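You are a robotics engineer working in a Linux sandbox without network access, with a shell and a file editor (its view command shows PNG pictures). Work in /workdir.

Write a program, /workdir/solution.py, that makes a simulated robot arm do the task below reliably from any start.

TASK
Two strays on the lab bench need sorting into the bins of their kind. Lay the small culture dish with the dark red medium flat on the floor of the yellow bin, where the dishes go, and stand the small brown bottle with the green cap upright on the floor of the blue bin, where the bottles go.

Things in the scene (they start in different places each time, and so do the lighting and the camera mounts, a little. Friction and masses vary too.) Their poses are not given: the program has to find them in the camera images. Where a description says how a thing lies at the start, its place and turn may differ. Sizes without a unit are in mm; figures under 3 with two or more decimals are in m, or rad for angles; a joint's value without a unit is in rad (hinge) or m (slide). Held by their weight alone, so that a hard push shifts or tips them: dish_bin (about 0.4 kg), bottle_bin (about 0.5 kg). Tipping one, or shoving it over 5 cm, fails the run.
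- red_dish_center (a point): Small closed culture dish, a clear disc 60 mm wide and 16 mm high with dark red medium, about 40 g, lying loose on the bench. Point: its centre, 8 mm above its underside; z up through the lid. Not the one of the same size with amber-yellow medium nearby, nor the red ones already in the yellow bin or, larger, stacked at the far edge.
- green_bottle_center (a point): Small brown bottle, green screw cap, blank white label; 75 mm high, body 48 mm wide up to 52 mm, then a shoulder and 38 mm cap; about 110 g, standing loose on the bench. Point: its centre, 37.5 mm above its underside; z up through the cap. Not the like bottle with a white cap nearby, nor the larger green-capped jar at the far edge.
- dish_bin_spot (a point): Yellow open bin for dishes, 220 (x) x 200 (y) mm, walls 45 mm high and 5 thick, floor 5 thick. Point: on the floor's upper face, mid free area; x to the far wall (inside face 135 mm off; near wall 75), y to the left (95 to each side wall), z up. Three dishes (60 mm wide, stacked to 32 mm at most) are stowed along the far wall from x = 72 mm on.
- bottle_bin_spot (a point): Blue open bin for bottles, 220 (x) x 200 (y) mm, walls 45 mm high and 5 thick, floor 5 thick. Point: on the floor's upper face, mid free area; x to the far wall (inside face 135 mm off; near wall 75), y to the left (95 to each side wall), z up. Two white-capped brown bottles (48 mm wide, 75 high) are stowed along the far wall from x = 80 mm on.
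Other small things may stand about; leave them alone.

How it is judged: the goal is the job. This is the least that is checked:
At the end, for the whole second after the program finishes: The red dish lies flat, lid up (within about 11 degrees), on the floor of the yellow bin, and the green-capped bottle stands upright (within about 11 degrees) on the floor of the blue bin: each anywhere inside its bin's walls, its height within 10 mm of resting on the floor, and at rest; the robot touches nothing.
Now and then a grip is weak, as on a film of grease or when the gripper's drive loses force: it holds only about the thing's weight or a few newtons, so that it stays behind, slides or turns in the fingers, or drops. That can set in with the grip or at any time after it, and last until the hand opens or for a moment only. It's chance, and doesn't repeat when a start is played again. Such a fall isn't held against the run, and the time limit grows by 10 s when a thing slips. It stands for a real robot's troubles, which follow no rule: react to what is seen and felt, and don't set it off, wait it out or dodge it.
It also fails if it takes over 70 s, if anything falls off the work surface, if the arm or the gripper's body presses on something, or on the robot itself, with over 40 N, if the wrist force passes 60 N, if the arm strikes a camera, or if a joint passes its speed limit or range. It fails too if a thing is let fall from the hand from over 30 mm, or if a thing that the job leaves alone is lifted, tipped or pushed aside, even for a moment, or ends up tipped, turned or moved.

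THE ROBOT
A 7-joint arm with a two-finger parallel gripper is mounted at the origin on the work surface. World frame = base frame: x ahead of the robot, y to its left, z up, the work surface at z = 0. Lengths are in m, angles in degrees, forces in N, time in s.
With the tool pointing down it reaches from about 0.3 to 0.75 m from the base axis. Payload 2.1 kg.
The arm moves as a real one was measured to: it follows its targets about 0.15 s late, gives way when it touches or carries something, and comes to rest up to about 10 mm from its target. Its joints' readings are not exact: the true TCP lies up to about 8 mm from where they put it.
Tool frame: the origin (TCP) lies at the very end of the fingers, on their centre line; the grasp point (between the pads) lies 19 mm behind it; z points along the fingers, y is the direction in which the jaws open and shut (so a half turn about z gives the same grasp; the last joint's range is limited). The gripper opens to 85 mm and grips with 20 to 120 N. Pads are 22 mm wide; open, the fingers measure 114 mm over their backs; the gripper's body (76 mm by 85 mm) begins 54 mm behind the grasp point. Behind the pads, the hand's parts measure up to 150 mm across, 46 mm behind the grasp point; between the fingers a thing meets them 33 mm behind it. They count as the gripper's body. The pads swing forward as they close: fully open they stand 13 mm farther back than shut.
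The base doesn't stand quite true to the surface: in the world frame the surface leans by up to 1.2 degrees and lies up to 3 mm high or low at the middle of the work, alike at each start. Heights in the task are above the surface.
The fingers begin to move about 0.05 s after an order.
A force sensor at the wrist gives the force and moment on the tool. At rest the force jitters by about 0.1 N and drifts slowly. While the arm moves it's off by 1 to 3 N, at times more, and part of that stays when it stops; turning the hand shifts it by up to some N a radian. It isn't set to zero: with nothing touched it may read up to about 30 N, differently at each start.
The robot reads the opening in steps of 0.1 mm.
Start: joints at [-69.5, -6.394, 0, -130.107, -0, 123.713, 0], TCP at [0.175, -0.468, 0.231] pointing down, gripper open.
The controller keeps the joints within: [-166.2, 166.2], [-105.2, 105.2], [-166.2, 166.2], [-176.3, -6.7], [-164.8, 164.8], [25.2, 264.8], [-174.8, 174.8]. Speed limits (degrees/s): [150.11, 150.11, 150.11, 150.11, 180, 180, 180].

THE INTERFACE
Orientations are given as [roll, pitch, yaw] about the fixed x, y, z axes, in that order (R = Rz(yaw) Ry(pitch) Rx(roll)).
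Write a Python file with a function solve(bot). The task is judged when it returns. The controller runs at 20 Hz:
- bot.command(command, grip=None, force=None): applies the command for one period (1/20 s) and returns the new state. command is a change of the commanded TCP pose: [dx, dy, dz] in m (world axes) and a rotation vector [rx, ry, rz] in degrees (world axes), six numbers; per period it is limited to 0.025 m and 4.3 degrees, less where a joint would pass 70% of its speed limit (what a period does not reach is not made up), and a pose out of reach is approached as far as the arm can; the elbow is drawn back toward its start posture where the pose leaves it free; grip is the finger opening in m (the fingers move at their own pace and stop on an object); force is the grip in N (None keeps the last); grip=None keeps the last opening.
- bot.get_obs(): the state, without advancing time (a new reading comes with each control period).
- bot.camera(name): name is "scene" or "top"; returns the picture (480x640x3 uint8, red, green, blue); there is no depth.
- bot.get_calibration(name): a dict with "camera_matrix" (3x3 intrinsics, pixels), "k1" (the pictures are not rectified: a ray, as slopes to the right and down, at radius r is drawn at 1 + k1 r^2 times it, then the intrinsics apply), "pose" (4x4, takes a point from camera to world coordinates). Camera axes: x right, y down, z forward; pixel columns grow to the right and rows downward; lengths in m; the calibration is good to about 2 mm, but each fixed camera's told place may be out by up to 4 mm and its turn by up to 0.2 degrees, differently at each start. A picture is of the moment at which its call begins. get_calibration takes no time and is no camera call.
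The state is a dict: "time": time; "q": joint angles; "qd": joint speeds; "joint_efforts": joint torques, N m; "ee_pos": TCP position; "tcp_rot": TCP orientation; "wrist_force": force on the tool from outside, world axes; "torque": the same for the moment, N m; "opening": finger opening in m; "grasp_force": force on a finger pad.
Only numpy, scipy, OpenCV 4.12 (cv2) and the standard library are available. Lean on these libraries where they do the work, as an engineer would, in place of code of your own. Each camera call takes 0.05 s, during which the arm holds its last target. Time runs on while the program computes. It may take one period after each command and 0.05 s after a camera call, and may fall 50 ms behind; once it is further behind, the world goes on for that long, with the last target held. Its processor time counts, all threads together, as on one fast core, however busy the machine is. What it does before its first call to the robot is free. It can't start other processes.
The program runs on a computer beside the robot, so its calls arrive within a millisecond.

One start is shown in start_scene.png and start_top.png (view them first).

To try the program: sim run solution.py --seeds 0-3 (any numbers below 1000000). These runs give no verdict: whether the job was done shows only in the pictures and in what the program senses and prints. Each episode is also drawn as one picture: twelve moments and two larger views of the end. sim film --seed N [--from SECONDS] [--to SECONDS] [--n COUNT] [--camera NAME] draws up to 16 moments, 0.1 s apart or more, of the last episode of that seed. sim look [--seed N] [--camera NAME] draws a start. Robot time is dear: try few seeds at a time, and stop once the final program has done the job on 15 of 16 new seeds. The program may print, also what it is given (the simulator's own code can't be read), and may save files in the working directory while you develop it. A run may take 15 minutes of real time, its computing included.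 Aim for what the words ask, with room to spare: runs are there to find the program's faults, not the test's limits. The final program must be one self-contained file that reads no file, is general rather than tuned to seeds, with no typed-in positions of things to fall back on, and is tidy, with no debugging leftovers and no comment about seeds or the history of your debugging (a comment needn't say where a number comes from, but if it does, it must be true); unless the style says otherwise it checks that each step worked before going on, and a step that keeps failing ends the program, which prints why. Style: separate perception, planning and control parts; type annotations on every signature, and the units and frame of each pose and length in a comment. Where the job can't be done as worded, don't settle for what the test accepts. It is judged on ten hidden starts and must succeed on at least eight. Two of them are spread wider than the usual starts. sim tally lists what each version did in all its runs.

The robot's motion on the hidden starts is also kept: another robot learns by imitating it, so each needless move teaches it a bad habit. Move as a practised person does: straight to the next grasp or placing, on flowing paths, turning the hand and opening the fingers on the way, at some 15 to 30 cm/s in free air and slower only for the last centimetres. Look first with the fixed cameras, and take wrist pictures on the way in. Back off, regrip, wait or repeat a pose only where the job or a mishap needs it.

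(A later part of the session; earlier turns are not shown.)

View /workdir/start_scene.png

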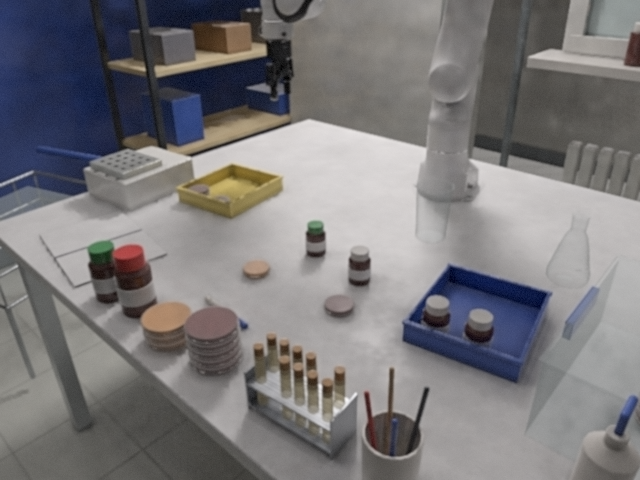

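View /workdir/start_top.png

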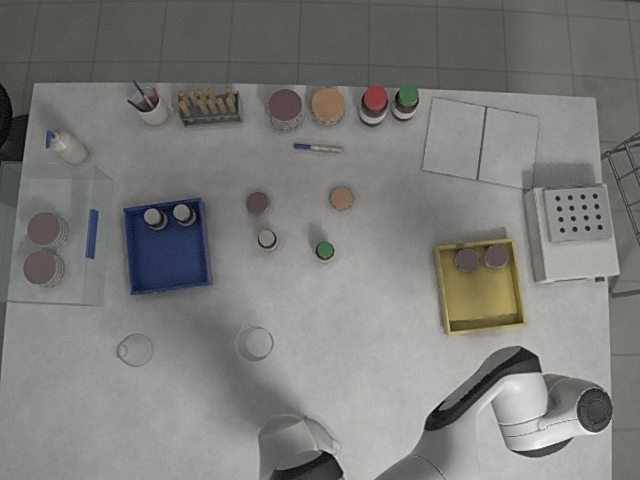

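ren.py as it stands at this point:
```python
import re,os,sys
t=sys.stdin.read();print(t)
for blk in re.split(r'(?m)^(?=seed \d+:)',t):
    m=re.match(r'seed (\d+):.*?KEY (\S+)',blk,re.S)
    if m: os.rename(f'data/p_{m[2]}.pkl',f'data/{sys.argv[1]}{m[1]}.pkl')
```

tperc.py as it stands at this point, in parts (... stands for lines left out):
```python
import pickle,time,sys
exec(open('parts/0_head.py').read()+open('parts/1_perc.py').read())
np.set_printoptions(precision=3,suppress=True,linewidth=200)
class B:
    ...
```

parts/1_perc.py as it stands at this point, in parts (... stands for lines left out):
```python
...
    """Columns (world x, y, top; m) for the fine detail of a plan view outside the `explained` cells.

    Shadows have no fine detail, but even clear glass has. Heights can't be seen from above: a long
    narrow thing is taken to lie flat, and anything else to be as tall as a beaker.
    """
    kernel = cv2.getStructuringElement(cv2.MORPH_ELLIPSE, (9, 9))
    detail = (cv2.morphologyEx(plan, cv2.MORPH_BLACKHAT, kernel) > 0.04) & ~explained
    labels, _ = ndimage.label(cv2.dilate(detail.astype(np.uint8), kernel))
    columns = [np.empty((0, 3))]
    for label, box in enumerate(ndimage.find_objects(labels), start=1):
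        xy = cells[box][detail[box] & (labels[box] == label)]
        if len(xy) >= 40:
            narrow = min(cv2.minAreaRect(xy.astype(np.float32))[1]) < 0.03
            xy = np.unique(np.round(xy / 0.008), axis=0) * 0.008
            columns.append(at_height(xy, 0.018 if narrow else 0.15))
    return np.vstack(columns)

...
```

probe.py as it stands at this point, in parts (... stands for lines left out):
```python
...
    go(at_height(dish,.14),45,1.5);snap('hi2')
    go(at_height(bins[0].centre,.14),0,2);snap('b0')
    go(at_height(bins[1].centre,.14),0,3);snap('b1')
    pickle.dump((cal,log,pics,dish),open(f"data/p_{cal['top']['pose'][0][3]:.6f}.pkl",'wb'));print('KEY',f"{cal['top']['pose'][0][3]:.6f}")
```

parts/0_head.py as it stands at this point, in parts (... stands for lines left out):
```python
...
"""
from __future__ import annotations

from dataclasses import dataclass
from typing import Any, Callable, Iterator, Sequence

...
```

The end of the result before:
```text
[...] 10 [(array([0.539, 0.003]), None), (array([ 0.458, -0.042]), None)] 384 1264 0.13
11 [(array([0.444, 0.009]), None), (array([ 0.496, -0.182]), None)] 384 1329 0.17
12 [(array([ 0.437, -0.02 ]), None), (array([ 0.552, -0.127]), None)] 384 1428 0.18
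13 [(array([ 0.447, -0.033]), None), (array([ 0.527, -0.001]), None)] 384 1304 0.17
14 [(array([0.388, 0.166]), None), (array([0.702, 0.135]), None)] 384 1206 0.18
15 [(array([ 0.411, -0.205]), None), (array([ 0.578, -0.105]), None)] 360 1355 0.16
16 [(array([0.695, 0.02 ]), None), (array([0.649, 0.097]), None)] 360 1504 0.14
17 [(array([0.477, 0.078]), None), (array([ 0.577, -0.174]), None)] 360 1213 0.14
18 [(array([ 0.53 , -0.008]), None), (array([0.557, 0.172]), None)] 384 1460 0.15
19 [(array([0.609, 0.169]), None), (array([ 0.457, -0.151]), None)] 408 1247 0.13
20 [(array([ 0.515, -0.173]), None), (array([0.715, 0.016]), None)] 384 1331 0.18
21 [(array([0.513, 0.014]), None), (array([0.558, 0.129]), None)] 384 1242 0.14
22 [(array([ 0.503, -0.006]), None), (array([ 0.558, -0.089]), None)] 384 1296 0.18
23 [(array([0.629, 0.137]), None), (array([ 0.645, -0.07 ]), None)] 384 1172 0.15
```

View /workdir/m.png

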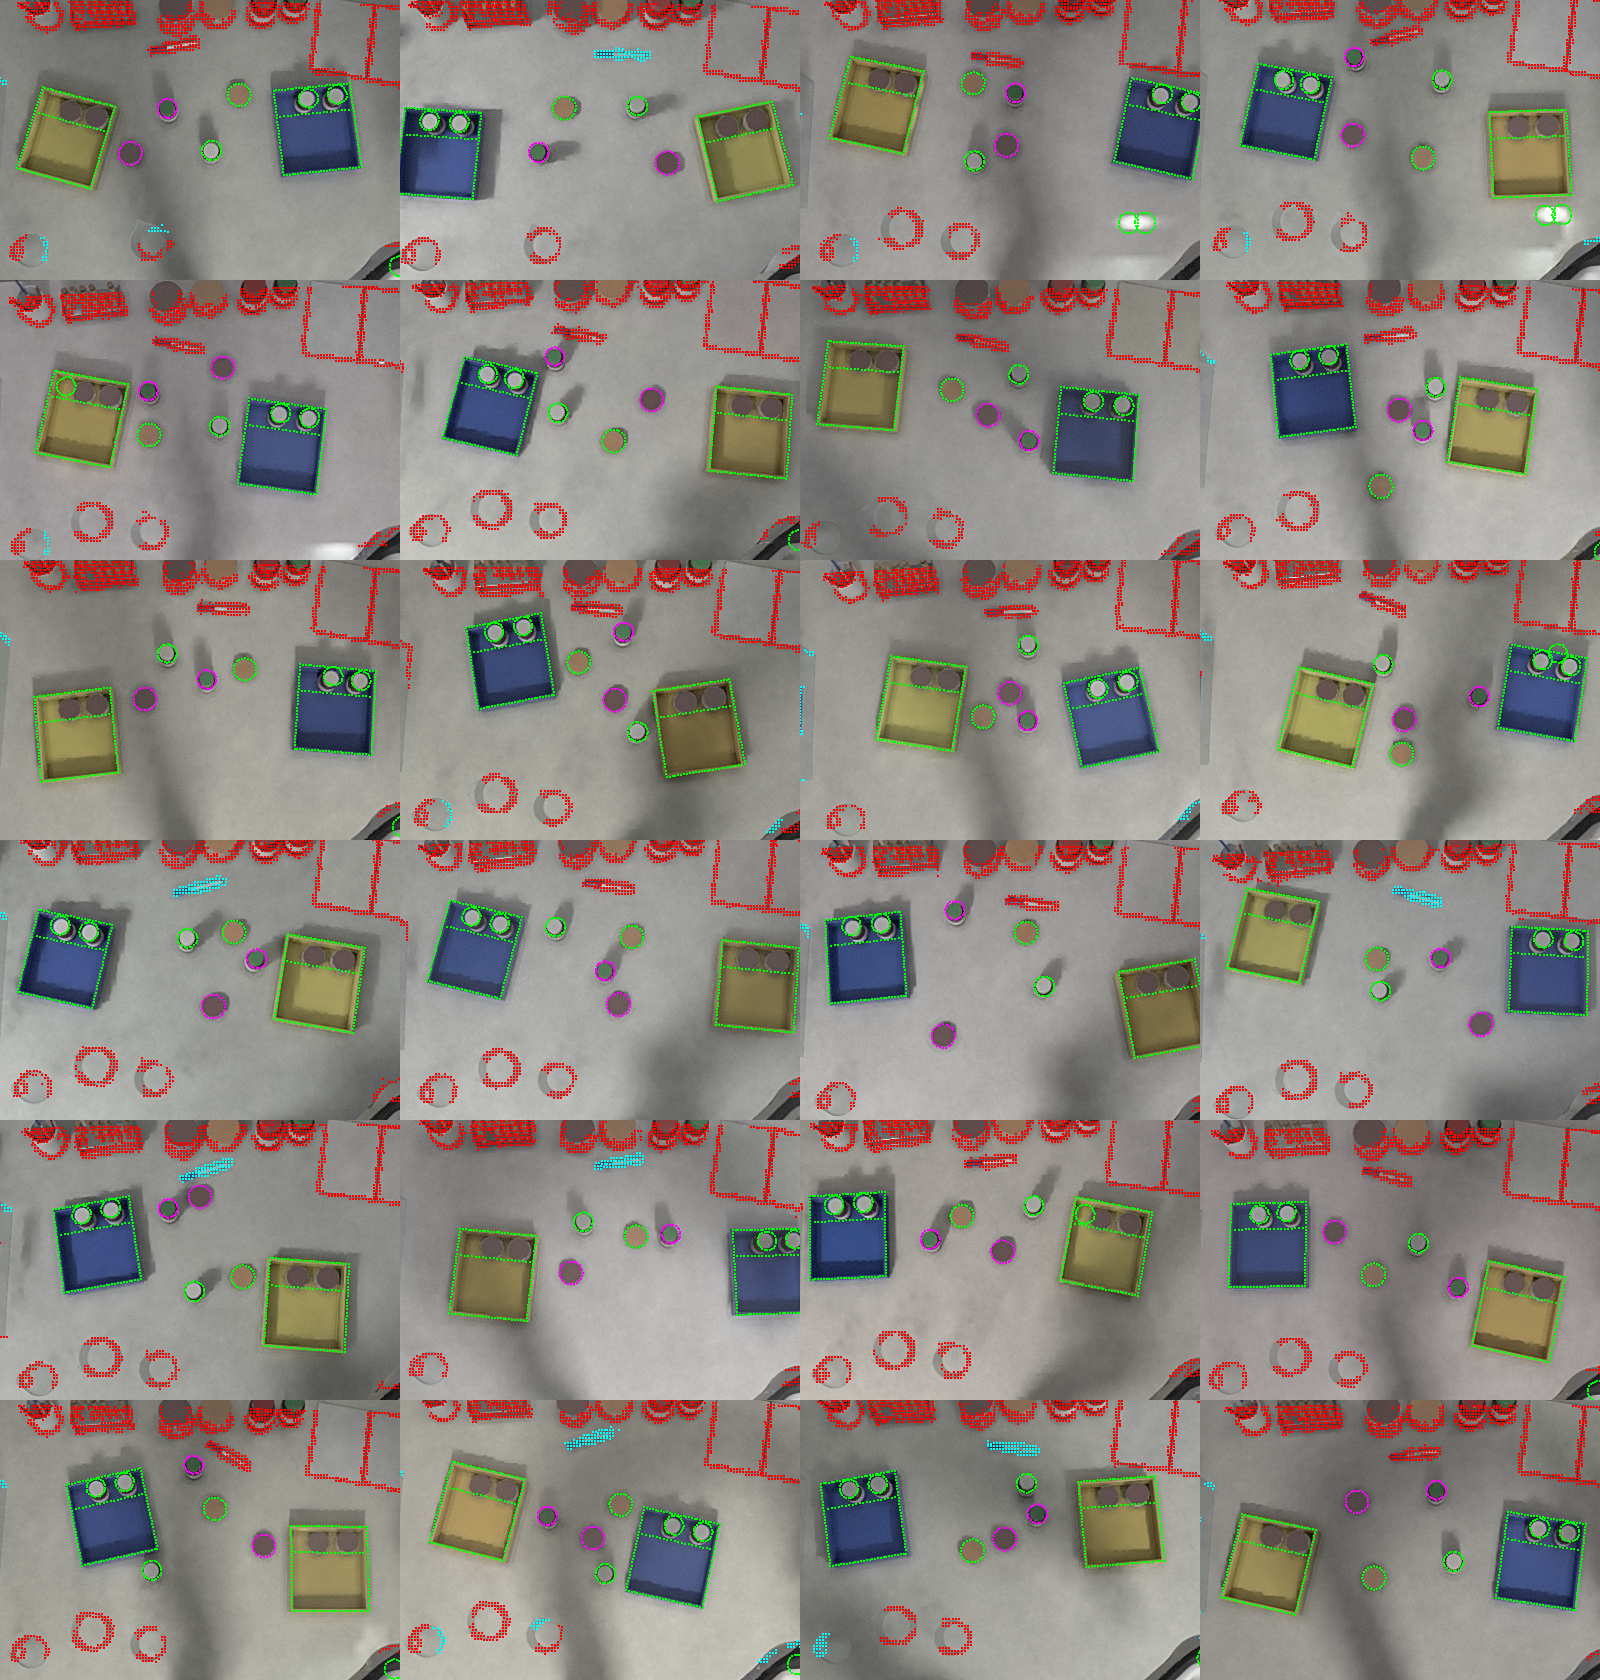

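```bash
cd /workdir; python3 - <<'E'
s=open('parts/1_perc.py').read()
s=s.replace('''    detail = (cv2.morphologyEx(plan, cv2.MORPH_BLACKHAT, kernel) > 0.04) & ~explained
''','''    contrast = cv2.morphologyEx(plan, cv2.MORPH_BLACKHAT, kernel)
    detail = (contrast > 0.04) & ~explained
''')
s=s.replace('''        xy = cells[box][detail[box] & (labels[box] == label)]
''','''        own = detail[box] & (labels[box] == label)
        xy = cells[box][own]
''')
s=s.replace('''            narrow = min(cv2.minAreaRect(xy.astype(np.float32))[1]) < 0.03
''','''            width, length = sorted(cv2.minAreaRect(xy.astype(np.float32))[1])
            flat = width < min(0.05, length / 2.0) and contrast[box][own].max() > 0.2
''').replace('0.018 if narrow','0.018 if flat').replace('narrow thing is taken to lie flat, and anything else to be as tall as a beaker.','narrow opaque thing is taken to lie flat, and anything else to be as tall as a beaker.')
open('parts/1_perc.py','w').write(s)
E
cat > parts/2_plan.py <<'E'
# ---------------------------------------------------------------------------------------------
# Planning
# ---------------------------------------------------------------------------------------------

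PERIOD = 0.05  # s
OPEN = 0.085  # widest opening, m
CRUISE, CREEP = 0.28, 0.025  # m/s
ACCELERATION = 0.8  # m/s^2
TURN_RATE = np.radians(62.0)  # rad/s
HEADROOM = 0.030  # m kept over whatever the hand, or its load, passes
BOTTLE_GRIP_HEIGHT = 0.034  # of the TCP over a standing bottle's underside, m
DISH_GRIP_HEIGHT = -0.004  # of the TCP over a dish's underside: the parted pads stand back, m

# The open hand as boxes in the tool frame, m: half width in x, in y, and extent behind the TCP.
HAND_BOXES = np.array([[0.012, 0.057, 0.003, 0.048],  # fingers
                       [0.020, 0.075, 0.048, 0.115],  # linkage
                       [0.040, 0.043, 0.073, 0.165],  # gripper's body
                       [0.070, 0.070, 0.165, 0.350]])  # wrist

# The arm's modified Denavit-Hartenberg rows (a in m, d in m, alpha in rad) and joint ranges (rad).
LINKS = np.array([[0.0, 0.333, 0.0], [0.0, 0.0, -0.5], [0.0, 0.316, 0.5], [0.0825, 0.0, 0.5],
                  [-0.0825, 0.384, -0.5], [0.0, 0.0, 0.5], [0.088, 0.2804, 0.5]]) * [1.0, 1.0, np.pi]
JOINT_RANGES = np.radians([[-166.2, -105.2, -166.2, -176.3, -164.8, 25.2, -174.8],
                           [166.2, 105.2, 166.2, -6.7, 164.8, 264.8, 174.8]])


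def jacobian(joints: Array) -> Array:
    """The TCP's world velocity (m/s, rad/s) per joint speed (rad/s) at `joints` (rad)."""
    frames = [np.eye(4)]
    for (a, d, alpha), angle in zip(LINKS, joints):
        ca, sa, c, s = np.cos(alpha), np.sin(alpha), np.cos(angle), np.sin(angle)
        frames.append(frames[-1] @ np.array([[c, -s, 0.0, a], [s * ca, c * ca, -sa, -d * sa],
                                             [s * sa, c * sa, ca, d * ca], [0.0, 0.0, 0.0, 1.0]]))
    axes, origins = np.array(frames)[1:, :3, 2], np.array(frames)[1:, :3, 3]
    return np.hstack([np.cross(axes, origins[-1] - origins), axes]).T


def twist(start: Pose, end: Pose) -> Array:
    """The shift (m) and rotation vector (rad), world axes, that take `start` to `end`."""
    return np.concatenate([end.position - start.position,
                           (end.rotation * start.rotation.inv()).as_rotvec()])


def can_follow(joints: Array, poses: Sequence[Pose]) -> bool:
    """Whether the arm, at `joints` (rad) in the first pose, gets through the rest within its ranges."""
    for start, end in zip(poses, poses[1:]):
        step = twist(start, end) / 20
        for _ in range(20):
            change = np.linalg.pinv(jacobian(joints)) @ step
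            joints = joints + change
            margin = np.minimum(joints - JOINT_RANGES[0], JOINT_RANGES[1] - joints)
            if np.abs(change).max() > 0.35 or margin.min() < 0.12:
                return False
    return True


def pointing_down(yaw: float) -> Rotation:
    """The tool's orientation when it points down with its x axis at world heading `yaw` (rad)."""
    return Rotation.from_euler("xyz", [np.pi, 0.0, yaw])


def pad_setback(opening: float) -> float:
    """How far (m) the fingertips stand behind the TCP at this `opening` (m)."""
    link, shut = 0.057, -0.0059  # the swinging link's length, and its sideways reach when shut, m
    return float(np.sqrt(link**2 - shut**2) - np.sqrt(link**2 - (shut + opening / 2)**2))


def clearance(pose: Pose, columns: Array) -> float:
    """Least distance (m) of the open hand at `pose` from `columns` (world x, y, top; m)."""
    near = columns[np.hypot(*(columns - pose.position).T[:2]) < 0.3]
    points = np.vstack([near * [1.0, 1.0, share] for share in (1.0, 0.7, 0.4)])
    local = np.abs(pose.rotation.apply(points - pose.position, inverse=True)[:, None]
                   + UP * HAND_BOXES[:, 2:].mean(axis=1, keepdims=True))
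    outside = local - np.column_stack([HAND_BOXES[:, :2], np.diff(HAND_BOXES[:, 2:]) / 2])
    distance = np.linalg.norm(np.maximum(outside, 0.0), axis=-1) + np.minimum(outside.max(axis=-1), 0.0)
    return float(distance.min(initial=1.0))


@dataclass
class Obstacles:
    """What the hand must keep clear of, as columns (world x, y, top; m)."""

    known: Array
    clutter: Array  # its heights are guesses

    def including(self, strays: Sequence[Stray]) -> Obstacles:
        """These obstacles and the given strays."""
        return Obstacles(np.vstack([self.known] + [stray.columns() for stray in strays]), self.clutter)

    def risk(self, pose: Pose) -> float:
        """The cost of the hand's nearness to things at `pose`, as radians of turning it is worth."""
        def shortfall(columns: Array) -> float:
            return (max(0.028 - clearance(pose, columns), 0.0) / 0.007) ** 2

        return shortfall(self.known) + 0.4 * shortfall(self.clutter)


@dataclass
class Transfer:
    """How one stray gets into its bin."""

    stray: Stray
    grasp: Pose
    place: Pose
    result: Stray  # the stray as it will stand in the bin
    cost: float  # turning and risk, rad

    @property
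    def hang(self) -> float:
        """How far (m) the stray's underside is below the TCP when it is set down."""
        return float(self.place.position[2] - self.result.floor)


def grasps(stray: Stray) -> Iterator[tuple[Pose, Rotation, Array]]:
    """Ways to take a stray: the grasp, the world rotation that rights it, and its base point (m)."""
    if stray.kind == "bottle" and stray.tipped is not None:
        # The hand leans over the cap, so that it leans the other way once the bottle stands.
        along = at_height(unit(stray.tipped), 0.0)
        hinge = np.cross(along, UP)
        base = at_height(stray.centre, stray.floor + BOTTLE_RADIUS) - along * BOTTLE_HEIGHT / 2
        for lean in np.radians([35.0, 45.0, 55.0]):
            for yaw in (stray.tipped, stray.tipped + np.pi):
                rotation = Rotation.from_rotvec(-lean * hinge) * pointing_down(yaw)
                tcp = base + 0.038 * along + rotation.apply(0.012 * UP)
                yield Pose(tcp, rotation), Rotation.from_rotvec(np.pi / 2 * hinge), base
        return
    base = at_height(stray.centre, stray.floor)
    tcp = base + UP * (DISH_GRIP_HEIGHT if stray.kind == "dish" else BOTTLE_GRIP_HEIGHT)
    yaws = np.radians(np.arange(0, 360, 10)) if stray.tipped is None else stray.tipped + np.array([0, np.pi])
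    for yaw in yaws:
        yield Pose(tcp, pointing_down(yaw)), Rotation.identity(), base


def plan_transfer(stray: Stray, home: Bin, obstacles: Obstacles, hand: Pose, joints: Array) -> Transfer:
    """The roomiest grasp and placing that need little turning from `hand` at `joints` (rad)."""
    def cost(before: Pose, pose: Pose) -> float:
        return float(np.linalg.norm(twist(before, pose)[3:])) + obstacles.risk(pose)

    spot = home.to_world(BIN_SPOT)
    result = Stray(stray.kind, spot, bench_height(spot) + BIN_FLOOR)
    for grasp, righting, base in sorted(grasps(stray), key=lambda way: cost(hand, way[0])):
        turns = [Rotation.from_rotvec(yaw * UP) * righting for yaw in np.radians(np.arange(0, 360, 15))]
        places = [Pose(at_height(spot, result.floor) + turn.apply(grasp.position - base),
                       turn * grasp.rotation) for turn in turns]
        for place in sorted(places, key=lambda pose: cost(grasp, pose)):
            if can_follow(joints, [hand, grasp, place]):
                return Transfer(stray, grasp, place, result, cost(hand, grasp) + cost(grasp, place))
    raise StepFailed(f"the {stray.kind} lies where the arm can't take it")


def crossing_heights(start: Array, end: Array, obstacles: Obstacles, hang: float) -> tuple[float, float]:
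    """TCP heights (m) over `start` and `end` (world, m) of a line that clears what is between.

    `hang` is how far (m) a load reaches below the TCP.
    """
    columns = np.vstack([obstacles.known, obstacles.clutter])
    way = (end - start)[:2]
    share = np.clip((columns - start)[:, :2] @ way / max(way @ way, 1e-6), 1e-3, 1.0)
    aside = np.hypot(*((columns - start)[:, :2] - share[:, None] * way).T)
    lowest = np.where(aside < 0.055, max(hang, 0.0), np.where(aside < 0.075, 0.0, -HAND_BOXES[1, 2]))
    needed = np.where(aside < 0.095, columns[:, 2] + lowest + HEADROOM, 0.0)
    first = max(start[2], end[2] + 0.06, needed.max())
    return first, max(end[2] + 0.06, (first + (needed - first) / share).max())


def rounded(corners: Array) -> Array:
    """Points (m) 1 mm apart along the polyline `corners` (m), its corners rounded off."""
    corners = corners[np.r_[True, np.linalg.norm(np.diff(corners, axis=0), axis=1) > 1e-4]]
    t = np.linspace(0.0, 1.0, 120)[:, None]
    pieces = [corners[:1]]
    for before, corner, after in zip(corners, corners[1:], corners[2:]):
        enter, leave = (corner + leg * min(0.5, 0.06 / np.linalg.norm(leg))
                        for leg in (before - corner, after - corner))
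        pieces.append((1 - t)**2 * enter + 2 * t * (1 - t) * corner + t**2 * leave)
    points = np.vstack(pieces + [corners[-1:]])
    along = np.r_[0.0, np.cumsum(np.linalg.norm(np.diff(points, axis=0), axis=1))]
    return resample(points, along, np.linspace(0.0, along[-1], int(along[-1] / 0.001) + 3))


def resample(rows: Array, known: Array, wanted: Array) -> Array:
    """`rows`, given at the `known` abscissae, at the `wanted` ones."""
    return np.column_stack([np.interp(wanted, known, column) for column in rows.T])


def plan_motion(start: Pose, end: Pose, heights: tuple[float, float], land: bool) -> list[Pose]:
    """One pose per period: up, across at `heights` (m) while turning, and down to `end`.

    With `land`, the last centimetres are slow and the motion ends at creeping speed.
    """
    points = rounded(np.array([start.position, at_height(start.position, heights[0]),
                               at_height(end.position, heights[1]), end.position]))
    step = max(np.linalg.norm(points[1] - points[0]), 1e-6)
    along = step * np.arange(len(points))
    to_go = along[::-1]

    # The hand turns only while it is up and clear of things.
    rise, fall = 0.7 * (heights[0] - start.position[2]), 0.7 * (heights[1] - end.position[2])
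    aloft = np.clip((along - rise) / (along[-1] - rise - fall), 0.0, 1.0)
    turned = np.cumsum(np.sqrt(np.minimum(np.minimum(aloft, 1.0 - aloft), 0.15)))
    turned /= turned[-1]
    turn = twist(start, end)[3:]

    bend = np.linalg.norm(np.gradient(np.gradient(points, step, axis=0), step, axis=0), axis=1)
    speed = np.minimum(CRUISE, np.sqrt(1.5 * ACCELERATION / (bend + 1e-9)))
    speed = np.minimum(speed, TURN_RATE / (np.gradient(turned, step) * np.linalg.norm(turn) + 1e-9))
    if land:
        speed = np.minimum(speed, CREEP + 3.0 * to_go)
    speed[0], speed[-1] = 0.0, CREEP * land
    gain = 2.0 * ACCELERATION * along  # the squared speed changes no faster than this
    squared = np.minimum.accumulate(speed**2 - gain) + gain
    speed = np.sqrt(np.maximum(np.minimum.accumulate((squared + gain)[::-1])[::-1] - gain, 0.0))

    times = np.r_[0.0, np.cumsum(2.0 * step / (speed[1:] + speed[:-1]))]
    ticks = np.linspace(0.0, times[-1], int(np.ceil(times[-1] / PERIOD)) + 1)[1:]
    samples = resample(np.column_stack([points, turned]), times, ticks)
    rotations = Rotation.from_rotvec(samples[:, 3:] * turn) * start.rotation
    return [Pose(sample[:3], rotation) for sample, rotation in zip(samples, rotations)]


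def plan_hop(start: Pose, end: Pose, obstacles: Obstacles, hang: float = 0.0) -> list[Pose]:
    """A motion over the obstacles that lands at `end`, with a load reaching `hang` (m) below the TCP."""
    return plan_motion(start, end, crossing_heights(start.position, end.position, obstacles, hang), True)


E
cat > parts/3_ctl.py <<'E'
# ---------------------------------------------------------------------------------------------
# Control
# ---------------------------------------------------------------------------------------------

GRIP_FORCE = 40.0  # N
TOUCH_FORCE = 3.0  # N
JOINT_PLAY = np.radians([0.3, 1.0, 0.3, 0.5, 1.2, 1.4, 1.2])  # by which friction leaves each joint short
TRIM_RATE = 0.2  # share of the tracking error made up each period
TRIM_LIMIT = np.array([0.015] * 3 + [0.06] * 3)  # m and rad


class Arm:
    """Makes the arm follow world poses closely, and works the gripper."""

    def __init__(self, bot: Any) -> None:
        self.bot = bot
        self.state = bot.get_obs()
        self.sent = self.pose  # the controller's target
        self.goals = deque([self.pose] * 4, maxlen=4)  # the poses wanted in the last periods
        self.forces = deque([np.array(self.state["wrist_force"])], maxlen=8)  # world axes, N
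        self.play = np.zeros(7)  # lead given to each joint against its friction, rad
        self.trim = np.zeros(6)  # summed tracking error, world axes, m and rad

    @property
    def pose(self) -> Pose:
        """Where the joints put the tool."""
        return Pose(np.array(self.state["ee_pos"]),
                    Rotation.from_euler("xyz", self.state["tcp_rot"], degrees=True))

    @property
    def goal(self) -> Pose:
        """The pose last asked for."""
        return self.goals[-1]

    @property
    def joints(self) -> Array:
        """Joint angles, rad."""
        return np.radians(self.state["q"])

    @property
    def opening(self) -> float:
        """Finger opening, m."""
        return float(self.state["opening"])

    def push(self) -> Array:
        """The force (N, world axes) on the tool that has come on in the last few periods."""
        return self.forces[-1] - np.median(self.forces, axis=0)

    def step(self, goal: Pose, grip: float | None = None, free: bool = True) -> None:
        """Steer toward `goal` for a period, fingers toward `grip` (m). Not `free`: it touches something."""
        arm_map = jacobian(self.joints)
        self.play = np.clip(self.play + 3.0 * np.linalg.pinv(arm_map) @ twist(self.goal, goal),
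                            -JOINT_PLAY, JOINT_PLAY)
        if free:  # the arm runs about two periods behind its goals
            error = twist(self.pose, self.goals[-3])
            self.trim = np.clip(self.trim + TRIM_RATE * error, -TRIM_LIMIT, TRIM_LIMIT)
        self.goals.append(goal)
        change = twist(self.sent, goal) + arm_map @ self.play + self.trim
        change /= max(1.0, np.linalg.norm(change[:3]) / 0.024, np.linalg.norm(change[3:]) / np.radians(4.2))
        self.sent = Pose(self.sent.position + change[:3], Rotation.from_rotvec(change[3:]) * self.sent.rotation)
        self.state = self.bot.command([*change[:3], *np.degrees(change[3:])], grip, GRIP_FORCE)
        self.forces.append(np.array(self.state["wrist_force"]))

    def nudge(self, shift: Array, grip: float | None = None, free: bool = True) -> None:
        """A step whose goal is the last one moved by `shift` (m, world axes)."""
        self.step(Pose(self.goal.position + shift, self.goal.rotation), grip, free)

    def follow(self, motion: Sequence[Pose], stop: Callable[[], bool] | None = None,
               grip: float | None = None) -> bool:
        """Run through `motion`, fingers toward `grip` (m); False if `stop` cut it short."""
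        for goal in motion:
            self.step(goal, grip)
            if stop is not None and stop():
                return False
        return True

    def touches(self) -> bool:
        """Whether something has just come to bear on the hand or its load from below."""
        return bool(self.push()[2] > TOUCH_FORCE)

    def ease(self) -> None:
        """Stop pressing on what was touched: rest at the height reached."""
        rest = Pose(at_height(self.goal.position, self.pose.position[2]), self.goal.rotation)
        self.goals.extend([rest] * 4)

    def close(self, width: float) -> None:
        """Close on a thing of `width` (m): gently until the pads meet it, then with full force."""
        unloaded = np.median(self.forces, axis=0)[2]
        for grip in np.arange(self.opening, width - 0.004, -0.003)[1:]:
            pressed = self.forces[-1][2] - unloaded > 3.0 * TOUCH_FORCE
            self.nudge(0.0006 * UP * pressed, grip, free=False)
        for _ in range(12):
            before = self.opening
            self.step(self.goal, 0.0, free=False)
            if abs(self.opening - before) < 0.0003 and self.state["grasp_force"] > GRIP_FORCE / 2:
                return

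    def release(self) -> None:
        """Open the fingers until they are clear of what they held."""
        clear = min(self.opening + 0.016, OPEN - 0.002)
        for _ in range(20):
            self.step(self.goal, OPEN, free=False)
            if self.opening > clear:
                return
        raise StepFailed("the fingers don't open")


E
sed -i 's/^from dataclasses/from collections import deque\nfrom dataclasses/' parts/0_head.py
cat > parts/4_job.py <<'E'
# ---------------------------------------------------------------------------------------------
# The job
# ---------------------------------------------------------------------------------------------

class Job:
    def __init__(self, bot: Any) -> None:
        self.eyes = Perception(bot)
        self.strays = {k: self.eyes.find(k) for k in ("dish", "bottle")}
        self.fixed = Obstacles(*self.eyes.obstacles(list(self.strays.values())))
        self.arm = Arm(bot)

    def around(self, kind):
        return self.fixed.including([s for k, s in self.strays.items() if k != kind])

    def pick(self, plan):
        arm = self.arm
        motion = plan_hop(arm.goal, plan.grasp, self.fixed.including(list(self.strays.values())))
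        low = max(i for i, p in enumerate(motion) if p.position[2] > plan.grasp.position[2] + 0.045)
        arm.follow(motion[:low], grip=OPEN)
        err = self.eyes.wrist_error(arm.pose)
        print('err', err * 1e3)
        rest = [Pose(p.position - err * min(1, (i + 1) / 4), p.rotation) for i, p in enumerate(motion[low:])]
        free = arm.follow(rest, arm.touches)
        if plan.stray.kind == "dish":
            grip = OPEN
            while not arm.touches() and arm.pose.position[2] > plan.grasp.position[2] - 0.015:
                grip = max(grip - 0.003, 0.066)
                arm.nudge(-UP * 0.015 * PERIOD, grip)
            print('TOUCH', *arm.pose.position[:2], arm.pose.position[2] + pad_setback(arm.opening), arm.opening)
            arm.ease()
        print('miss', (arm.pose.position - rest[-1].position) * 1e3, free)
        arm.close(0.06 if plan.stray.kind == "dish" else 0.048)
        print('held', arm.opening, arm.state['grasp_force'])
        self.dz = arm.pose.position[2] - plan.grasp.position[2]

    def place(self, plan):
        arm = self.arm
        motion = plan_hop(arm.goal, plan.place, self.around(plan.stray.kind), plan.hang)
        low = max(i for i, p in enumerate(motion) if p.position[2] > plan.place.position[2] + 0.045)
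        arm.follow(motion[:low])
        arm.follow(motion[low:], arm.touches)
        while not arm.touches() and arm.pose.position[2] > plan.place.position[2] - 0.02:
            arm.nudge(-UP * CREEP * PERIOD)
        print('PLACE', plan.stray.kind, *arm.pose.position[:2], arm.pose.position[2] - plan.place.position[2], 'from', *plan.grasp.position[:2], self.dz, arm.opening)
        arm.ease()
        arm.release()
        self.strays[plan.stray.kind] = plan.result

    def run(self):
        for kind in ("bottle", "dish"):
            plan = plan_transfer(self.strays[kind], self.eyes.bins[kind], self.around(kind), self.arm.goal, self.arm.joints)
            self.pick(plan)
            self.place(plan)
        g = self.arm.goal
        self.arm.follow(plan_motion(g, Pose(at_height(g.position, .15), g.rotation), (.15, .15), False))
        self.eyes.look()
        print([self.eyes.find(k) for k in self.strays], self.strays)


def solve(bot: Any) -> None:
    Job(bot).run()
E
cat > parts/dev.py <<'E'


import pickle
_solve = solve
class _Rec:
    def __init__(s, bot): s.b=bot; s.log=[]; s.pics=[]
    def get_obs(s): return s.b.get_obs()
    def get_calibration(s,n): return s.b.get_calibration(n)
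    def camera(s,n):
        o=s.b.get_obs(); im=s.b.camera(n); s.pics.append((n,o,im)); return im
    def command(s,c,g=None,f=None):
        g=HOOK(s,g); o=s.b.command(c,g,f); s.log.append((_G[0],g,o)); return o
_G=[None]; _st=Arm.step
def _step(self,goal,*a,**k):
    _G[0]=(goal.position,goal.rotation.as_quat()); _st(self,goal,*a,**k)
Arm.step=_step
def HOOK(s,g): return g
def solve(bot):
    np.set_printoptions(precision=4,suppress=True,linewidth=200)
    r=_Rec(bot)
    try: _solve(r)
    finally:
        cal={n:bot.get_calibration(n) for n in("top","scene")}
        k=f"{cal['top']['pose'][0][3]:.6f}"; print('KEY',k)
        pickle.dump((cal,r.log,r.pics),open(f'data/p_{k}.pkl','wb'))
E
cat > build.sh <<'E'
cat parts/[0-4]_*.py > solution.py; cat solution.py parts/dev.py > dev.py
E
cat > trace.py <<'E'
import pickle,numpy as np,sys
from scipy.spatial.transform import Rotation as R
np.set_printoptions(precision=1,suppress=True,linewidth=200)
cal,log,pics=pickle.load(open(f'data/{sys.argv[1]}.pkl','rb'))
a,b,k=float(sys.argv[2]),float(sys.argv[3]),int(sys.argv[4])
f0=log[0][2]['wrist_force']
for i,(G,g,o) in enumerate(log):
    if a<=o['time']<=b and i%k==0:
        H=log[max(i-2,0)][0]
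        print(f"{o['time']:.2f}",o['ee_pos']*1e3,'e',(o['ee_pos']-H[0])*1e3,np.degrees((R.from_euler('xyz',o['tcp_rot'],degrees=True)*R.from_quat(H[1]).inv()).as_rotvec()),'F',o['wrist_force']-f0,round(o['opening']*1e3,1),round(o['grasp_force'],1))
E
sh build.sh; sim run dev.py --seeds 0,7,16 | python3 ren.py r; python3 trace.py r7 0 30 2
```

```text
seed 0: ran (15.32 s, 0.07 s of it while the program computed)
  peaks (forces smoothed over 0.04 s; joint_speed as a share of its limit): {'wrist_N': 37.85, 'joint_speed': 0.43}
  printed:
    err [-0.5108 -2.4224  0.    ]
    miss [ 1.9316  0.799  -2.7293] True
    held 0.04655 41.954184556379914
    PLACE bottle 0.5154400683961893 -0.3000637252472007 -0.0038587758235816214 from 0.5872555072260929 0.08314321384401809 -0.0011584317484291604 0.04655
    err [ 0.0472 -2.4858  0.    ]
    TOUCH 0.47848160595982536 0.18502529722732614 0.0065632187100719 0.070357
    miss [-1.1675  0.7933 -0.2249] True
    held 0.05852 46.66353723965585
    PLACE dish 0.4967759721043974 0.35295286189803743 0.004708037221361459 from 0.47969636750995526 0.18174621928216575 0.003197519387294046 0.05852
    [None, Stray(kind='bottle', centre=array([ 0.5138, -0.295 ]), floor=0.008, tipped=None)] {'dish': Stray(kind='dish', centre=array([0.4868, 0.3535]), floor=0.008, tipped=None), 'bottle': Stray(kind='bottle', centre=array([ 0.5157, -0.303 ]), floor=0.008, tipped=None)}
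    KEY 0.292289
seed 7: ran (13.87 s, 0.12 s of it while the program computed)
  peaks (forces smoothed over 0.04 s; joint_speed as a share of its limit): {'wrist_N': 28.96, 'joint_speed': 0.34}
  printed:
    err [-3.0374 -3.234   0.    ]
    miss [ 3.7114  0.5473 -5.0319] True
    held 0.04655 43.5380591719877
    PLACE bottle 0.5621933312794827 0.2318276803839885 -0.0032040871256714884 from 0.4873914343198852 -0.04067212676623973 -0.00403230074861171 0.04655
    err [-3.237  -3.6946  0.    ]
    TOUCH 0.555326496225971 0.02247554799268867 0.004562973136810682 0.082194
    miss [ 4.0197 -3.6357 -6.2959] True
    held 0.05852 49.19121082406491
    PLACE dish 0.48179643251188303 -0.21508774443812056 -0.00017373937161801328 from 0.5480697740831552 0.02241663027742182 0.0006324933332340727 0.05852
    [None, Stray(kind='bottle', centre=array([0.5595, 0.2276]), floor=0.008, tipped=None)] {'dish': Stray(kind='dish', centre=array([ 0.4805, -0.213 ]), floor=0.008, tipped=None), 'bottle': Stray(kind='bottle', centre=array([0.5597, 0.242 ]), floor=0.008, tipped=None)}
    KEY 0.279341
seed 16: ran (15.6 s, 0.1 s of it while the program computed)
  peaks (forces smoothed over 0.04 s; joint_speed as a share of its limit): {'wrist_N': 11.54, 'joint_speed': 0.41}
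  printed:
    err [-5.6151 -4.9306  0.    ]
    miss [ 4.4822 -1.7952 -5.2355] True
    held 0.046683 41.64849358610809
    PLACE bottle 0.5410834469248642 0.2784297083880301 -0.0012348489257988995 from 0.6489585156897603 0.09679526856336622 -0.0034581615879890476 0.046683
    err [-6.3689 -4.9192  0.    ]
    TOUCH 0.7014360815603581 0.02509287689543202 0.0034827486727984913 0.06610100000000001
    miss [-0.1794  0.1703 -2.0927] True
    held 0.05852 43.670262694358826
    PLACE dish 0.3927100066698596 -0.25165853826414475 0.0011875246197828558 from 0.6952465846154062 0.020003406413659847 0.00015925102386564732 0.05852
    [None, Stray(kind='bottle', centre=array([0.5535, 0.2538]), floor=0.008, tipped=np.float64(2.0943951023931953))] {'dish': Stray(kind='dish', centre=array([ 0.3788, -0.2466]), floor=0.008, tipped=None), 'bottle': Stray(kind='bottle', centre=array([0.5356, 0.2782]), floor=0.008, tipped=None)}
    KEY 0.281117
seed 0 drawn, picture: /workdir/pics/film_30_0.png
seed 7 drawn, picture: /workdir/pics/film_30_7.png
seed 16 drawn, picture: /workdir/pics/film_30_16.png
3 run

0.27 [ 175.  -468.   231.2] e [-0.6 -0.8  0.2] [-0.  0.  0.] F [0. 0. 0.] 85.4 0.0
0.37 [ 175.4 -467.7  231. ] e [-0.2 -0.5  0.1] [0.  0.  0.1] F [-0.8 -0.4 -0.4] 85.0 0.0
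0.47 [ 180.1 -465.8  231.4] e [-0.  -4.8  2.2] [-0.   0.   0.2] F [-1.3 -0.7 -0.1] 85.0 0.0
0.57 [ 190.  -459.1  231. ] e [  0.8 -10.4   5.4] [-0.   0.1  0.3] F [-0.6 -1.7  0.8] 85.0 0.0
0.67 [ 204.8 -442.7  226.1] e [  2.  -12.6   5.8] [0.3 0.1 0.3] F [-1.1 -1.5 -0.5] 85.0 0.0
0.77 [ 223.  -417.5  217.3] e [ 4.3 -9.2  3.3] [0.8 0.  0.3] F [ 0.2 -1.7 -0.2] 85.0 0.0
0.87 [ 240.5 -388.7  207.5] e [ 5.8 -2.2 -0.2] [1.  0.2 0.3] F [-0.5 -0.2 -1.1] 85.0 0.0
0.97 [ 255.1 -360.7  199. ] e [ 4.5  3.9 -2.4] [0.7 0.3 0.2] F [ 0.3 -0.3 -0.4] 85.0 0.0
1.07 [ 267.2 -336.4  192.7] e [ 0.6  6.4 -2.5] [0.2 0.3 0.1] F [-0.3 -0.4 -0.4] 85.0 0.0
1.17 [ 278.9 -315.3  187.8] e [-3.6  5.7 -1. ] [-0.4  0.1 -0.1] F [ 0.2  0.4 -0.6] 85.0 0.0
1.27 [ 292.1 -295.6  183.4] e [-6.4  3.5  0.8] [-0.9 -0.1 -0.2] F [ 0.5  0.2 -0. ] 85.0 0.0
1.37 [ 307.5 -276.   178.4] e [-6.9  1.4  2.2] [-1.1 -0.4 -0.3] F [-0.5 -1.2 -1. ] 85.0 0.0
1.47 [ 323.7 -255.1  174.2] e [-6.7  0.4  4.2] [-1.2 -0.5 -0.2] F [0.4 0.5 0.4] 85.0 0.0
1.57 [ 339.9 -232.9  168.8] e [-6.4  0.8  5.2] [-1.1 -0.5 -0.1] F [ 0.3 -2.   1.1] 85.0 0.0
1.67 [ 354.6 -208.8  158. ] e [-7.6  3.   0.6] [-0.4 -0.  -0. ] F [-1.5 -0.8  1.6] 85.0 0.0
1.77 [ 369.  -185.4  143. ] e [-9.3  4.7 -8. ] [0.3 0.5 0. ] F [ 0.1 -1.8 -0.1] 85.0 0.0
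1.87 [ 389.3 -164.9  133.9] e [ -4.9   3.3 -10.8] [ 0.8  0.2 -0.1] F [-1.6 -0.7 -1.6] 85.0 0.0
1.97 [ 414.8 -145.5  133.4] e [ 4.6  0.8 -5.1] [ 1.2 -0.7 -0.3] F [ 1.9  0.3 -1.4] 85.0 0.0
2.07 [ 435.3 -125.6  134.1] e [ 9.2 -1.   1.9] [ 1.1 -0.9 -0.1] F [ 1.4 -0.7 -0. ] 85.0 0.0
2.17 [ 449.2 -105.5  131.5] e [ 7.1 -2.8  5.6] [ 0.2 -0.4  0.7] F [ 0.6 -0.8 -0.7] 85.0 0.0
2.27 [459.9 -83.1 125.4] e [ 1.9 -2.2  6. ] [-0.5  0.1  1.1] F [-1.3  0.4  0.3] 85.0 0.0
2.37 [470.7 -60.4 116.6] e [-2.4 -0.2  7.5] [-0.9  0.3  1.1] F [0.3 1.2 0.2] 85.0 0.0
2.52 [483.9 -34.2  95.8] e [ 0.5 11.9  1.7] [-0.6  0.4  0.7] F [ 0.9  1.9 -0.4] 85.0 0.0
2.62 [489.  -29.6  80.9] e [0.4 9.8 2.6] [-0.1  0.5  0.1] F [0.8 1.3 0.5] 85.0 0.0
2.72 [491.5 -35.3  65.2] e [ 1.   2.1 -0.4] [ 0.3  0.5 -0.7] F [ 1.1 -0.5  0. ] 85.0 0.0
2.82 [490.8 -43.2  49.8] e [ 0.4 -5.8 -6.3] [ 0.6  0.7 -1.2] F [ 0.3 -1.3 -1.1] 85.0 0.0
2.92 [490.1 -45.8  37.8] e [ -0.4  -8.4 -11.2] [ 0.8  0.7 -1.2] F [-0.9 -1.2 -1.2] 85.0 0.0
3.02 [491.4 -42.6  32.2] e [  1.   -5.1 -11.6] [ 0.7  0.4 -0.8] F [-0.3 -0.8 -1. ] 85.0 0.0
3.12 [494.1 -36.9  32. ] e [ 3.7  0.5 -7.9] [ 0.5  0.  -0.3] F [ 0.6 -0.7 -0.4] 85.0 0.0
3.22 [496.6 -32.3  32.6] e [ 6.2  5.2 -4.4] [ 0.3 -0.3  0.1] F [0.4 0.2 0.2] 82.2 0.0
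3.32 [497.1 -31.6  32.6] e [ 6.7  5.8 -4.4] [ 0.1 -0.3  0.3] F [ 0.   0.1 -0. ] 76.2 0.0
3.42 [497.2 -33.5  32.4] e [ 6.7  4.  -4.6] [-0.1 -0.4  0.2] F [-0.2 -0.1  0.2] 70.1 0.0
3.52 [497.1 -35.   32.2] e [ 6.7  2.4 -4.8] [-0.3 -0.4  0.1] F [-0.  -0.3  0. ] 64.1 0.0
3.62 [497.1 -35.5  32. ] e [ 6.7  1.9 -5. ] [-0.4 -0.4  0.1] F [-0.3 -0.  -0.1] 58.1 0.0
3.72 [497.2 -35.7  32. ] e [ 6.8  1.7 -5. ] [-0.6 -0.4  0.2] F [ 0.1 -0.  -0.1] 52.1 0.0
3.82 [497.7 -36.   32.6] e [ 7.3  1.4 -4.4] [-0.8 -0.5  0.3] F [ 0.2  0.1 -0.4] 46.7 34.6
3.92 [497.8 -36.4  32.9] e [ 7.4  1.  -4.1] [-0.9 -0.5  0.3] F [-0.3 -0.2 -1. ] 46.6 43.5
4.02 [498.  -36.8  33.2] e [ 7.6  0.6 -4.8] [-1.  -0.5  0.2] F [-0.3  0.3 -2.7] 46.6 43.6
4.12 [499.8 -37.4  40.1] e [ 9.3  0.  -5.5] [-0.6 -0.8 -0.4] F [-0.3 -1.  -2.4] 46.6 43.6
4.22 [496.  -39.1  53.4] e [ 5.5 -1.7 -7.7] [-0.1 -0.2 -0.5] F [ 0.4 -1.5 -2.2] 46.6 43.6
4.32 [491.  -40.5  73.4] e [ 0.4 -3.8 -9.1] [ 0.1  0.4 -0.4] F [-0.8 -1.1 -2. ] 46.6 43.6
4.42 [492.  -36.8 100.1] e [-0.8 -8.8  1.5] [ 0.  -0.1 -0.5] F [ 0.7 -3.9 -0.3] 46.6 43.6
4.52 [496.1 -18.3 125.5] e [-1.4 -9.6 16.8] [-0.1 -1.  -1.1] F [-0.8 -2.6  1.1] 46.6 43.6
4.62 [496.3  13.7 136.3] e [-7.8 -4.  24.3] [-0.3 -1.  -1.7] F [-0.5 -0.6  2.2] 46.6 43.7
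4.72 [490.2  50.5 127.1] e [-20.5   6.   15.1] [-0.   0.3 -1.3] F [-0.6  1.2  0.5] 46.6 43.6
4.82 [489.7  80.2 112.6] e [-27.6   9.1   0.6] [-0.1  1.7 -0.6] F [-2.8  1.7 -1.7] 46.6 43.6
4.92 [501.5 102.9 102.8] e [-22.5   5.1  -9.2] [-0.1  2.  -0.1] F [-2.  -0.3 -1.8] 46.6 43.6
5.02 [521.2 123.1  99.4] e [ -9.4  -1.4 -12.6] [0.2 1.4 0.1] F [ 0.5  0.4 -1.1] 46.6 43.6
5.12 [537.4 145.9  99.7] e [  0.3  -5.3 -12.3] [0.6 0.4 0.1] F [ 0.9 -0.2 -1.2] 46.6 43.6
5.22 [546.4 173.9 103. ] e [ 2.6 -4.  -9. ] [ 0.8 -0.5  0.2] F [ 0.6 -1.6 -1. ] 46.6 43.6
5.32 [550.7 204.4 108.7] e [ 0.3 -0.1 -1.9] [ 0.7 -1.   0.3] F [-1.2 -0.5 -1. ] 46.6 43.6
5.42 [553.6 232.6 112.3] e [-2.5  5.1  9.1] [ 0.4 -1.2  1. ] F [-0.5  1.3  0.3] 46.6 43.6
5.52 [559.7 252.6 108.2] e [ 0.6 13.1 18.3] [ 0.5 -1.6  1.9] F [-1.3  4.5  2.3] 46.6 43.6
5.62 [564.9 252.3  91.7] e [ 5.2 10.3 15.9] [ 0.  -0.8  1.9] F [-0.1  2.2  0.5] 46.6 43.7
5.72 [564.2 240.   64.2] e [ 4.5 -1.9 -0.9] [-0.7  0.9  1.1] F [-0.1 -0.7 -2.3] 46.6 43.6
5.82 [562.2 231.8  38.8] e [  2.5 -10.1 -18.3] [-0.8  1.9  0.4] F [-19.1  -8.1  60.6] 46.6 54.7
5.92 [564.5 232.9  38. ] e [  4.8  -9.  -13.1] [-0.8  1.5  0.3] F [-0.1 -0.2  1.4] 52.4 0.0
6.02 [561.8 235.9  30.1] e [ 2.1 -6.  -8.6] [-0.9  1.3  0.3] F [-0.7  0.3  0.2] 66.8 0.0
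6.12 [560.3 237.6  22. ] e [  0.6  -4.4 -16.8] [-1.   1.3  0.4] F [-0.8  0.  -1.7] 80.3 0.0
6.22 [563.5 238.8  23.9] e [  3.8  -3.1 -18.8] [-0.9  0.7  0.5] F [-1.5  0.4 -3. ] 85.0 0.0
6.32 [571.6 241.8  41.9] e [ 11.9  -0.2 -12.6] [-0.2 -0.6 -0.2] F [-0.2 -0.  -1.2] 85.0 0.0
6.42 [575.7 243.4  70.4] e [16.1  1.4 -3.7] [ 0.4 -1.4 -0.8] F [ 0.2  0.  -0.4] 85.0 0.0
6.52 [573.3 242.6 101.4] e [13.9  5.1  8. ] [ 0.5 -1.3 -0.8] F [-0.2  1.4  1.5] 85.0 0.0
6.62 [564.2 234.8 123. ] e [ 5.6 12.2 16.9] [ 0.1 -0.7 -0.4] F [0.5 2.5 3.5] 85.0 0.0
6.72 [556.7 210.9 130.6] e [-0.6 13.8 18.2] [-0.4 -0.1 -0.1] F [-2.4  2.   1.1] 85.0 0.0
6.82 [554.3 173.5 127.7] e [-1.5  4.1 14.7] [-0.5  0.5 -0.2] F [-0.4 -0.1  1.1] 85.0 0.0
6.92 [554.3 134.8 118.6] e [-0.1 -7.   5.6] [-0.1  0.6 -0.3] F [-0.  -1.4  0. ] 85.0 0.0
7.02 [553.1 102.  108.6] e [  0.2 -12.   -4.4] [ 0.2  0.6 -0.4] F [-0.8 -0.6 -0.2] 85.0 0.0
7.12 [551.5  77.2 102.8] e [  0.1  -9.2 -10.2] [ 0.4  0.3 -0.2] F [-0.9 -0.4 -1. ] 85.0 0.0
7.22 [549.9  56.5 102.6] e [-0.1 -2.4 -7.6] [ 0.4 -0.1  0. ] F [0.1 0.1 0.3] 85.0 0.0
7.32 [543.1  36.9  98.1] e [-5.8 -1.  -1.1] [0.2 0.4 0.1] F [1.2 0.2 2.3] 85.0 0.0
7.42 [532.7  21.7  81.9] e [-15.5  -4.1   2. ] [0.1 1.2 0.1] F [-1.6 -1.4  0.4] 85.0 0.0
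7.57 [529.   15.4  51.2] e [-19.1  -7.   -6. ] [0.2 1.1 0.1] F [-0.5 -0.1 -0.2] 85.0 0.0
7.67 [535.1  20.1  37.2] e [-14.6  -4.2  -3. ] [0.3 0.3 0.5] F [-1.4  0.3 -2.1] 85.0 0.0
7.77 [548.3  29.   30.6] e [-3.   2.8  3.1] [ 0.4 -0.9  0.9] F [ 0.3  0.4 -0.1] 85.0 0.0
7.87 [558.   35.5  24.7] e [6.7 9.4 6.7] [ 0.4 -1.4  1. ] F [0.8 1.8 0.9] 85.0 0.0
7.97 [561.   35.5  16. ] e [9.7 9.4 5. ] [ 0.2 -1.   0.7] F [0.1 0.8 1.1] 85.0 0.0
8.07 [559.6  30.6   5.8] e [8.3 4.5 0.1] [-0.  -0.4  0.2] F [-0.6  0.8  0.2] 85.0 0.0
8.17 [556.7  25.1  -2.8] e [ 5.4 -1.  -4.7] [-0.2  0.1 -0.3] F [-1.   0.1 -1.2] 85.0 0.0
8.27 [555.3  22.5  -7.3] e [ 4.  -3.6 -6.3] [-0.3  0.3 -0.5] F [-8.3  5.  20.6] 82.2 11.5
8.37 [556.5  25.2  -5.3] e [ 5.2 -0.9 -2.8] [-0.3  0.  -0.3] F [ 0.4  0.7 -0.4] 79.1 0.0
8.47 [557.4  27.4  -4.2] e [6.1 1.3 2.5] [-0.3 -0.2 -0.1] F [-0.   1.6  1.8] 73.4 0.0
8.57 [558.8  28.3  -2.4] e [7.5 2.2 4.3] [-0.2 -0.5 -0. ] F [-0.   1.1  1.9] 67.4 0.0
8.67 [559.5  26.4  -0.9] e [8.2 0.3 5.8] [-0.3 -0.6 -0.2] F [0.2 0.5 2.5] 61.4 0.0
8.77 [559.6  25.6  -0.4] e [ 8.3 -0.5  6.3] [-0.4 -0.7 -0.3] F [-1.2 -0.2  9.7] 58.5 49.2
8.87 [559.6  25.5  -0.4] e [ 8.3 -0.6  6.3] [-0.4 -0.7 -0.3] F [-1.2  1.3 10.3] 58.5 49.9
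8.97 [559.6  25.5  -0.1] e [ 8.3 -0.6  2.7] [-0.4 -0.7 -0.3] F [1.6 0.8 1.4] 58.5 45.3
9.07 [555.8  25.2   0.2] e [ 4.5 -0.9 -8.5] [-0.4 -0.3 -0.3] F [ 0.3  0.6 -1.1] 58.5 43.9
9.17 [549.   24.7   5.9] e [ -2.3  -1.4 -22. ] [-0.5  0.6 -0.3] F [ 0.1  0.2 -4.1] 58.5 43.9
9.27 [549.2  24.1  27.2] e [ -2.1  -2.  -26.9] [-0.6  0.7 -0.3] F [ 0.4  0.5 -5. ] 58.5 43.9
9.37 [551.7  21.7  64.1] e [  1.9   0.7 -15.7] [-0.5  0.3 -0.1] F [ 0.3  1.4 -1.2] 58.5 43.9
9.47 [550.   11.4 104.3] e [4.1 3.6 7.2] [-0.3  0.  -0.4] F [0.4 1.7 0.7] 58.5 43.9
9.57 [540.2 -11.1 128.9] e [ 0.8  3.  22.4] [ 0.   0.1 -0.7] F [0.3 2.4 3. ] 58.5 43.9
9.67 [526.  -40.2 132.2] e [-5.6  0.1 24.2] [ 0.3  0.5 -0.9] F [-0.8  1.2  1.7] 58.5 43.9
9.77 [513.7 -68.8 122.8] e [-10.1  -2.2  14.8] [ 0.7  0.8 -0.8] F [-0.5 -0.4 -1.1] 58.5 43.9
9.87 [507.4 -94.6 112.1] e [-8.6 -1.7  4.1] [ 0.8  0.1 -0.5] F [-0.2  0.8 -1.2] 58.5 43.9
9.97 [ 503.5 -118.7  104.4] e [-4.7  0.6 -3.6] [ 0.6 -0.5 -0.2] F [-0.1 -0.5 -1.3] 58.5 43.9
10.07 [ 499.7 -143.   101.1] e [-0.7  2.6 -6.9] [ 0.2 -0.9  0.1] F [-0.2  0.3 -2.3] 58.5 43.9
10.17 [ 493.2 -168.2  100.8] e [ 0.5  3.6 -5.9] [-0.  -1.   0.1] F [-0.2  0.3  0.8] 58.5 43.9
10.27 [ 481.2 -192.9   94.2] e [-4.8  1.7 -4. ] [-0.  -0.2  0.1] F [-0.5 -0.2  0.9] 58.5 43.9
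10.37 [ 469.1 -211.7   79.2] e [-12.8  -3.7  -2.9] [0.1 1.  0.1] F [-2.6 -1.1 -0.1] 58.5 43.9
10.47 [ 465.8 -220.8   60.4] e [-14.7  -7.9  -0.6] [0.1 1.5 0.3] F [-0.7 -2.1 -0.7] 58.5 43.9
10.57 [ 470.8 -218.    40.5] e [-9.7 -5.  -3.8] [0.1 1.5 0.8] F [-0.9 -0.9  0.4] 58.5 43.9
10.67 [ 479.5 -209.6   23.5] e [-0.9  3.4 -8.4] [0.2 1.  1.4] F [-0.5  1.4 -0.8] 58.5 43.9
10.77 [ 485.7 -205.7   12.1] e [  5.2   7.3 -10.6] [0.2 0.4 1.6] F [-0.4  1.1 -1.3] 58.5 43.9
10.87 [ 488.7 -208.2    7.9] e [ 8.2  4.8 -8. ] [-0.1 -0.2  1.2] F [-0.3  0.9 -1.1] 58.5 43.9
10.97 [ 490.3 -213.7    8.8] e [ 9.8 -0.7 -1.9] [-0.4 -0.8  0.6] F [ 0.2  0.7 -1.3] 58.5 43.9
11.07 [ 490.2 -219.     9.8] e [ 9.7 -6.   2.9] [-0.5 -1.1  0.1] F [ 0.   0.3 -0.3] 58.5 43.9
11.17 [ 488.6 -221.3    9.5] e [ 8.1 -8.3  5.5] [-0.5 -1.  -0.2] F [-0.5 -0.2 -0.2] 58.5 43.9
11.27 [ 485.8 -219.6    7.6] e [ 5.3 -6.6  6.1] [-0.3 -0.7 -0.2] F [-0.6 -0.3  0.4] 58.5 43.9
11.37 [ 481.8 -215.1    3.8] e [ 1.3 -2.1  4.8] [ 0.  -0.3  0. ] F [-3.4 -0.3 21.8] 58.5 57.9
11.47 [ 481.5 -214.1    3.1] e [ 1.  -1.1  6.6] [ 0.1 -0.3  0.1] F [-0. -0. -0.] 64.4 0.0
11.57 [ 480.1 -211.5    1.6] e [-0.4  1.6 -2.2] [ 0.2 -0.1  0.2] F [-0.7  0.2 -0.7] 78.1 0.0
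11.67 [ 480.2 -210.5    1.5] e [-0.2  2.5 -2.3] [ 0.3 -0.1  0.2] F [-0.3  0.3 -0.1] 85.0 0.0
11.77 [ 481.6 -211.4    3.6] e [ 1.1  1.6 -4. ] [ 0.2 -0.3  0.1] F [-0.5 -0.4 -1.8] 85.0 0.0
11.87 [ 482.7 -211.3   12.1] e [ 2.2  1.7 -6.7] [ 0.3 -0.4 -0.1] F [-1.1  0.1 -1.4] 85.0 0.0
11.97 [ 483.1 -210.7   27.5] e [  2.6   2.3 -10.1] [ 0.3 -0.1 -0.2] F [ 0.4  0.8 -1.5] 85.0 0.0
12.07 [ 483.8 -210.8   52.1] e [  3.3   2.2 -11.2] [ 0.2 -0.1 -0.4] F [ 0.1  0.7 -2.2] 85.0 0.0
12.17 [ 483.3 -211.8   84.7] e [ 2.9  1.2 -5.7] [-0.  -0.1 -0.4] F [-0.   0.8 -1.1] 85.0 0.0
12.27 [ 481.6 -212.8  120.2] e [1.1 0.3 4. ] [-0.2 -0.3 -0.4] F [-0.1  0.5  0.5] 85.0 0.0
12.37 [ 481.4 -214.1  151.9] e [ 0.9 -1.1 16.9] [-0.4 -0.9 -0.3] F [-0.2  0.6  1.6] 85.0 0.0
12.47 [ 479.1 -214.3  170.9] e [-1.3 -1.3 24.7] [-0.5 -1.  -0.3] F [-0.8  0.   2.6] 85.0 0.0
```

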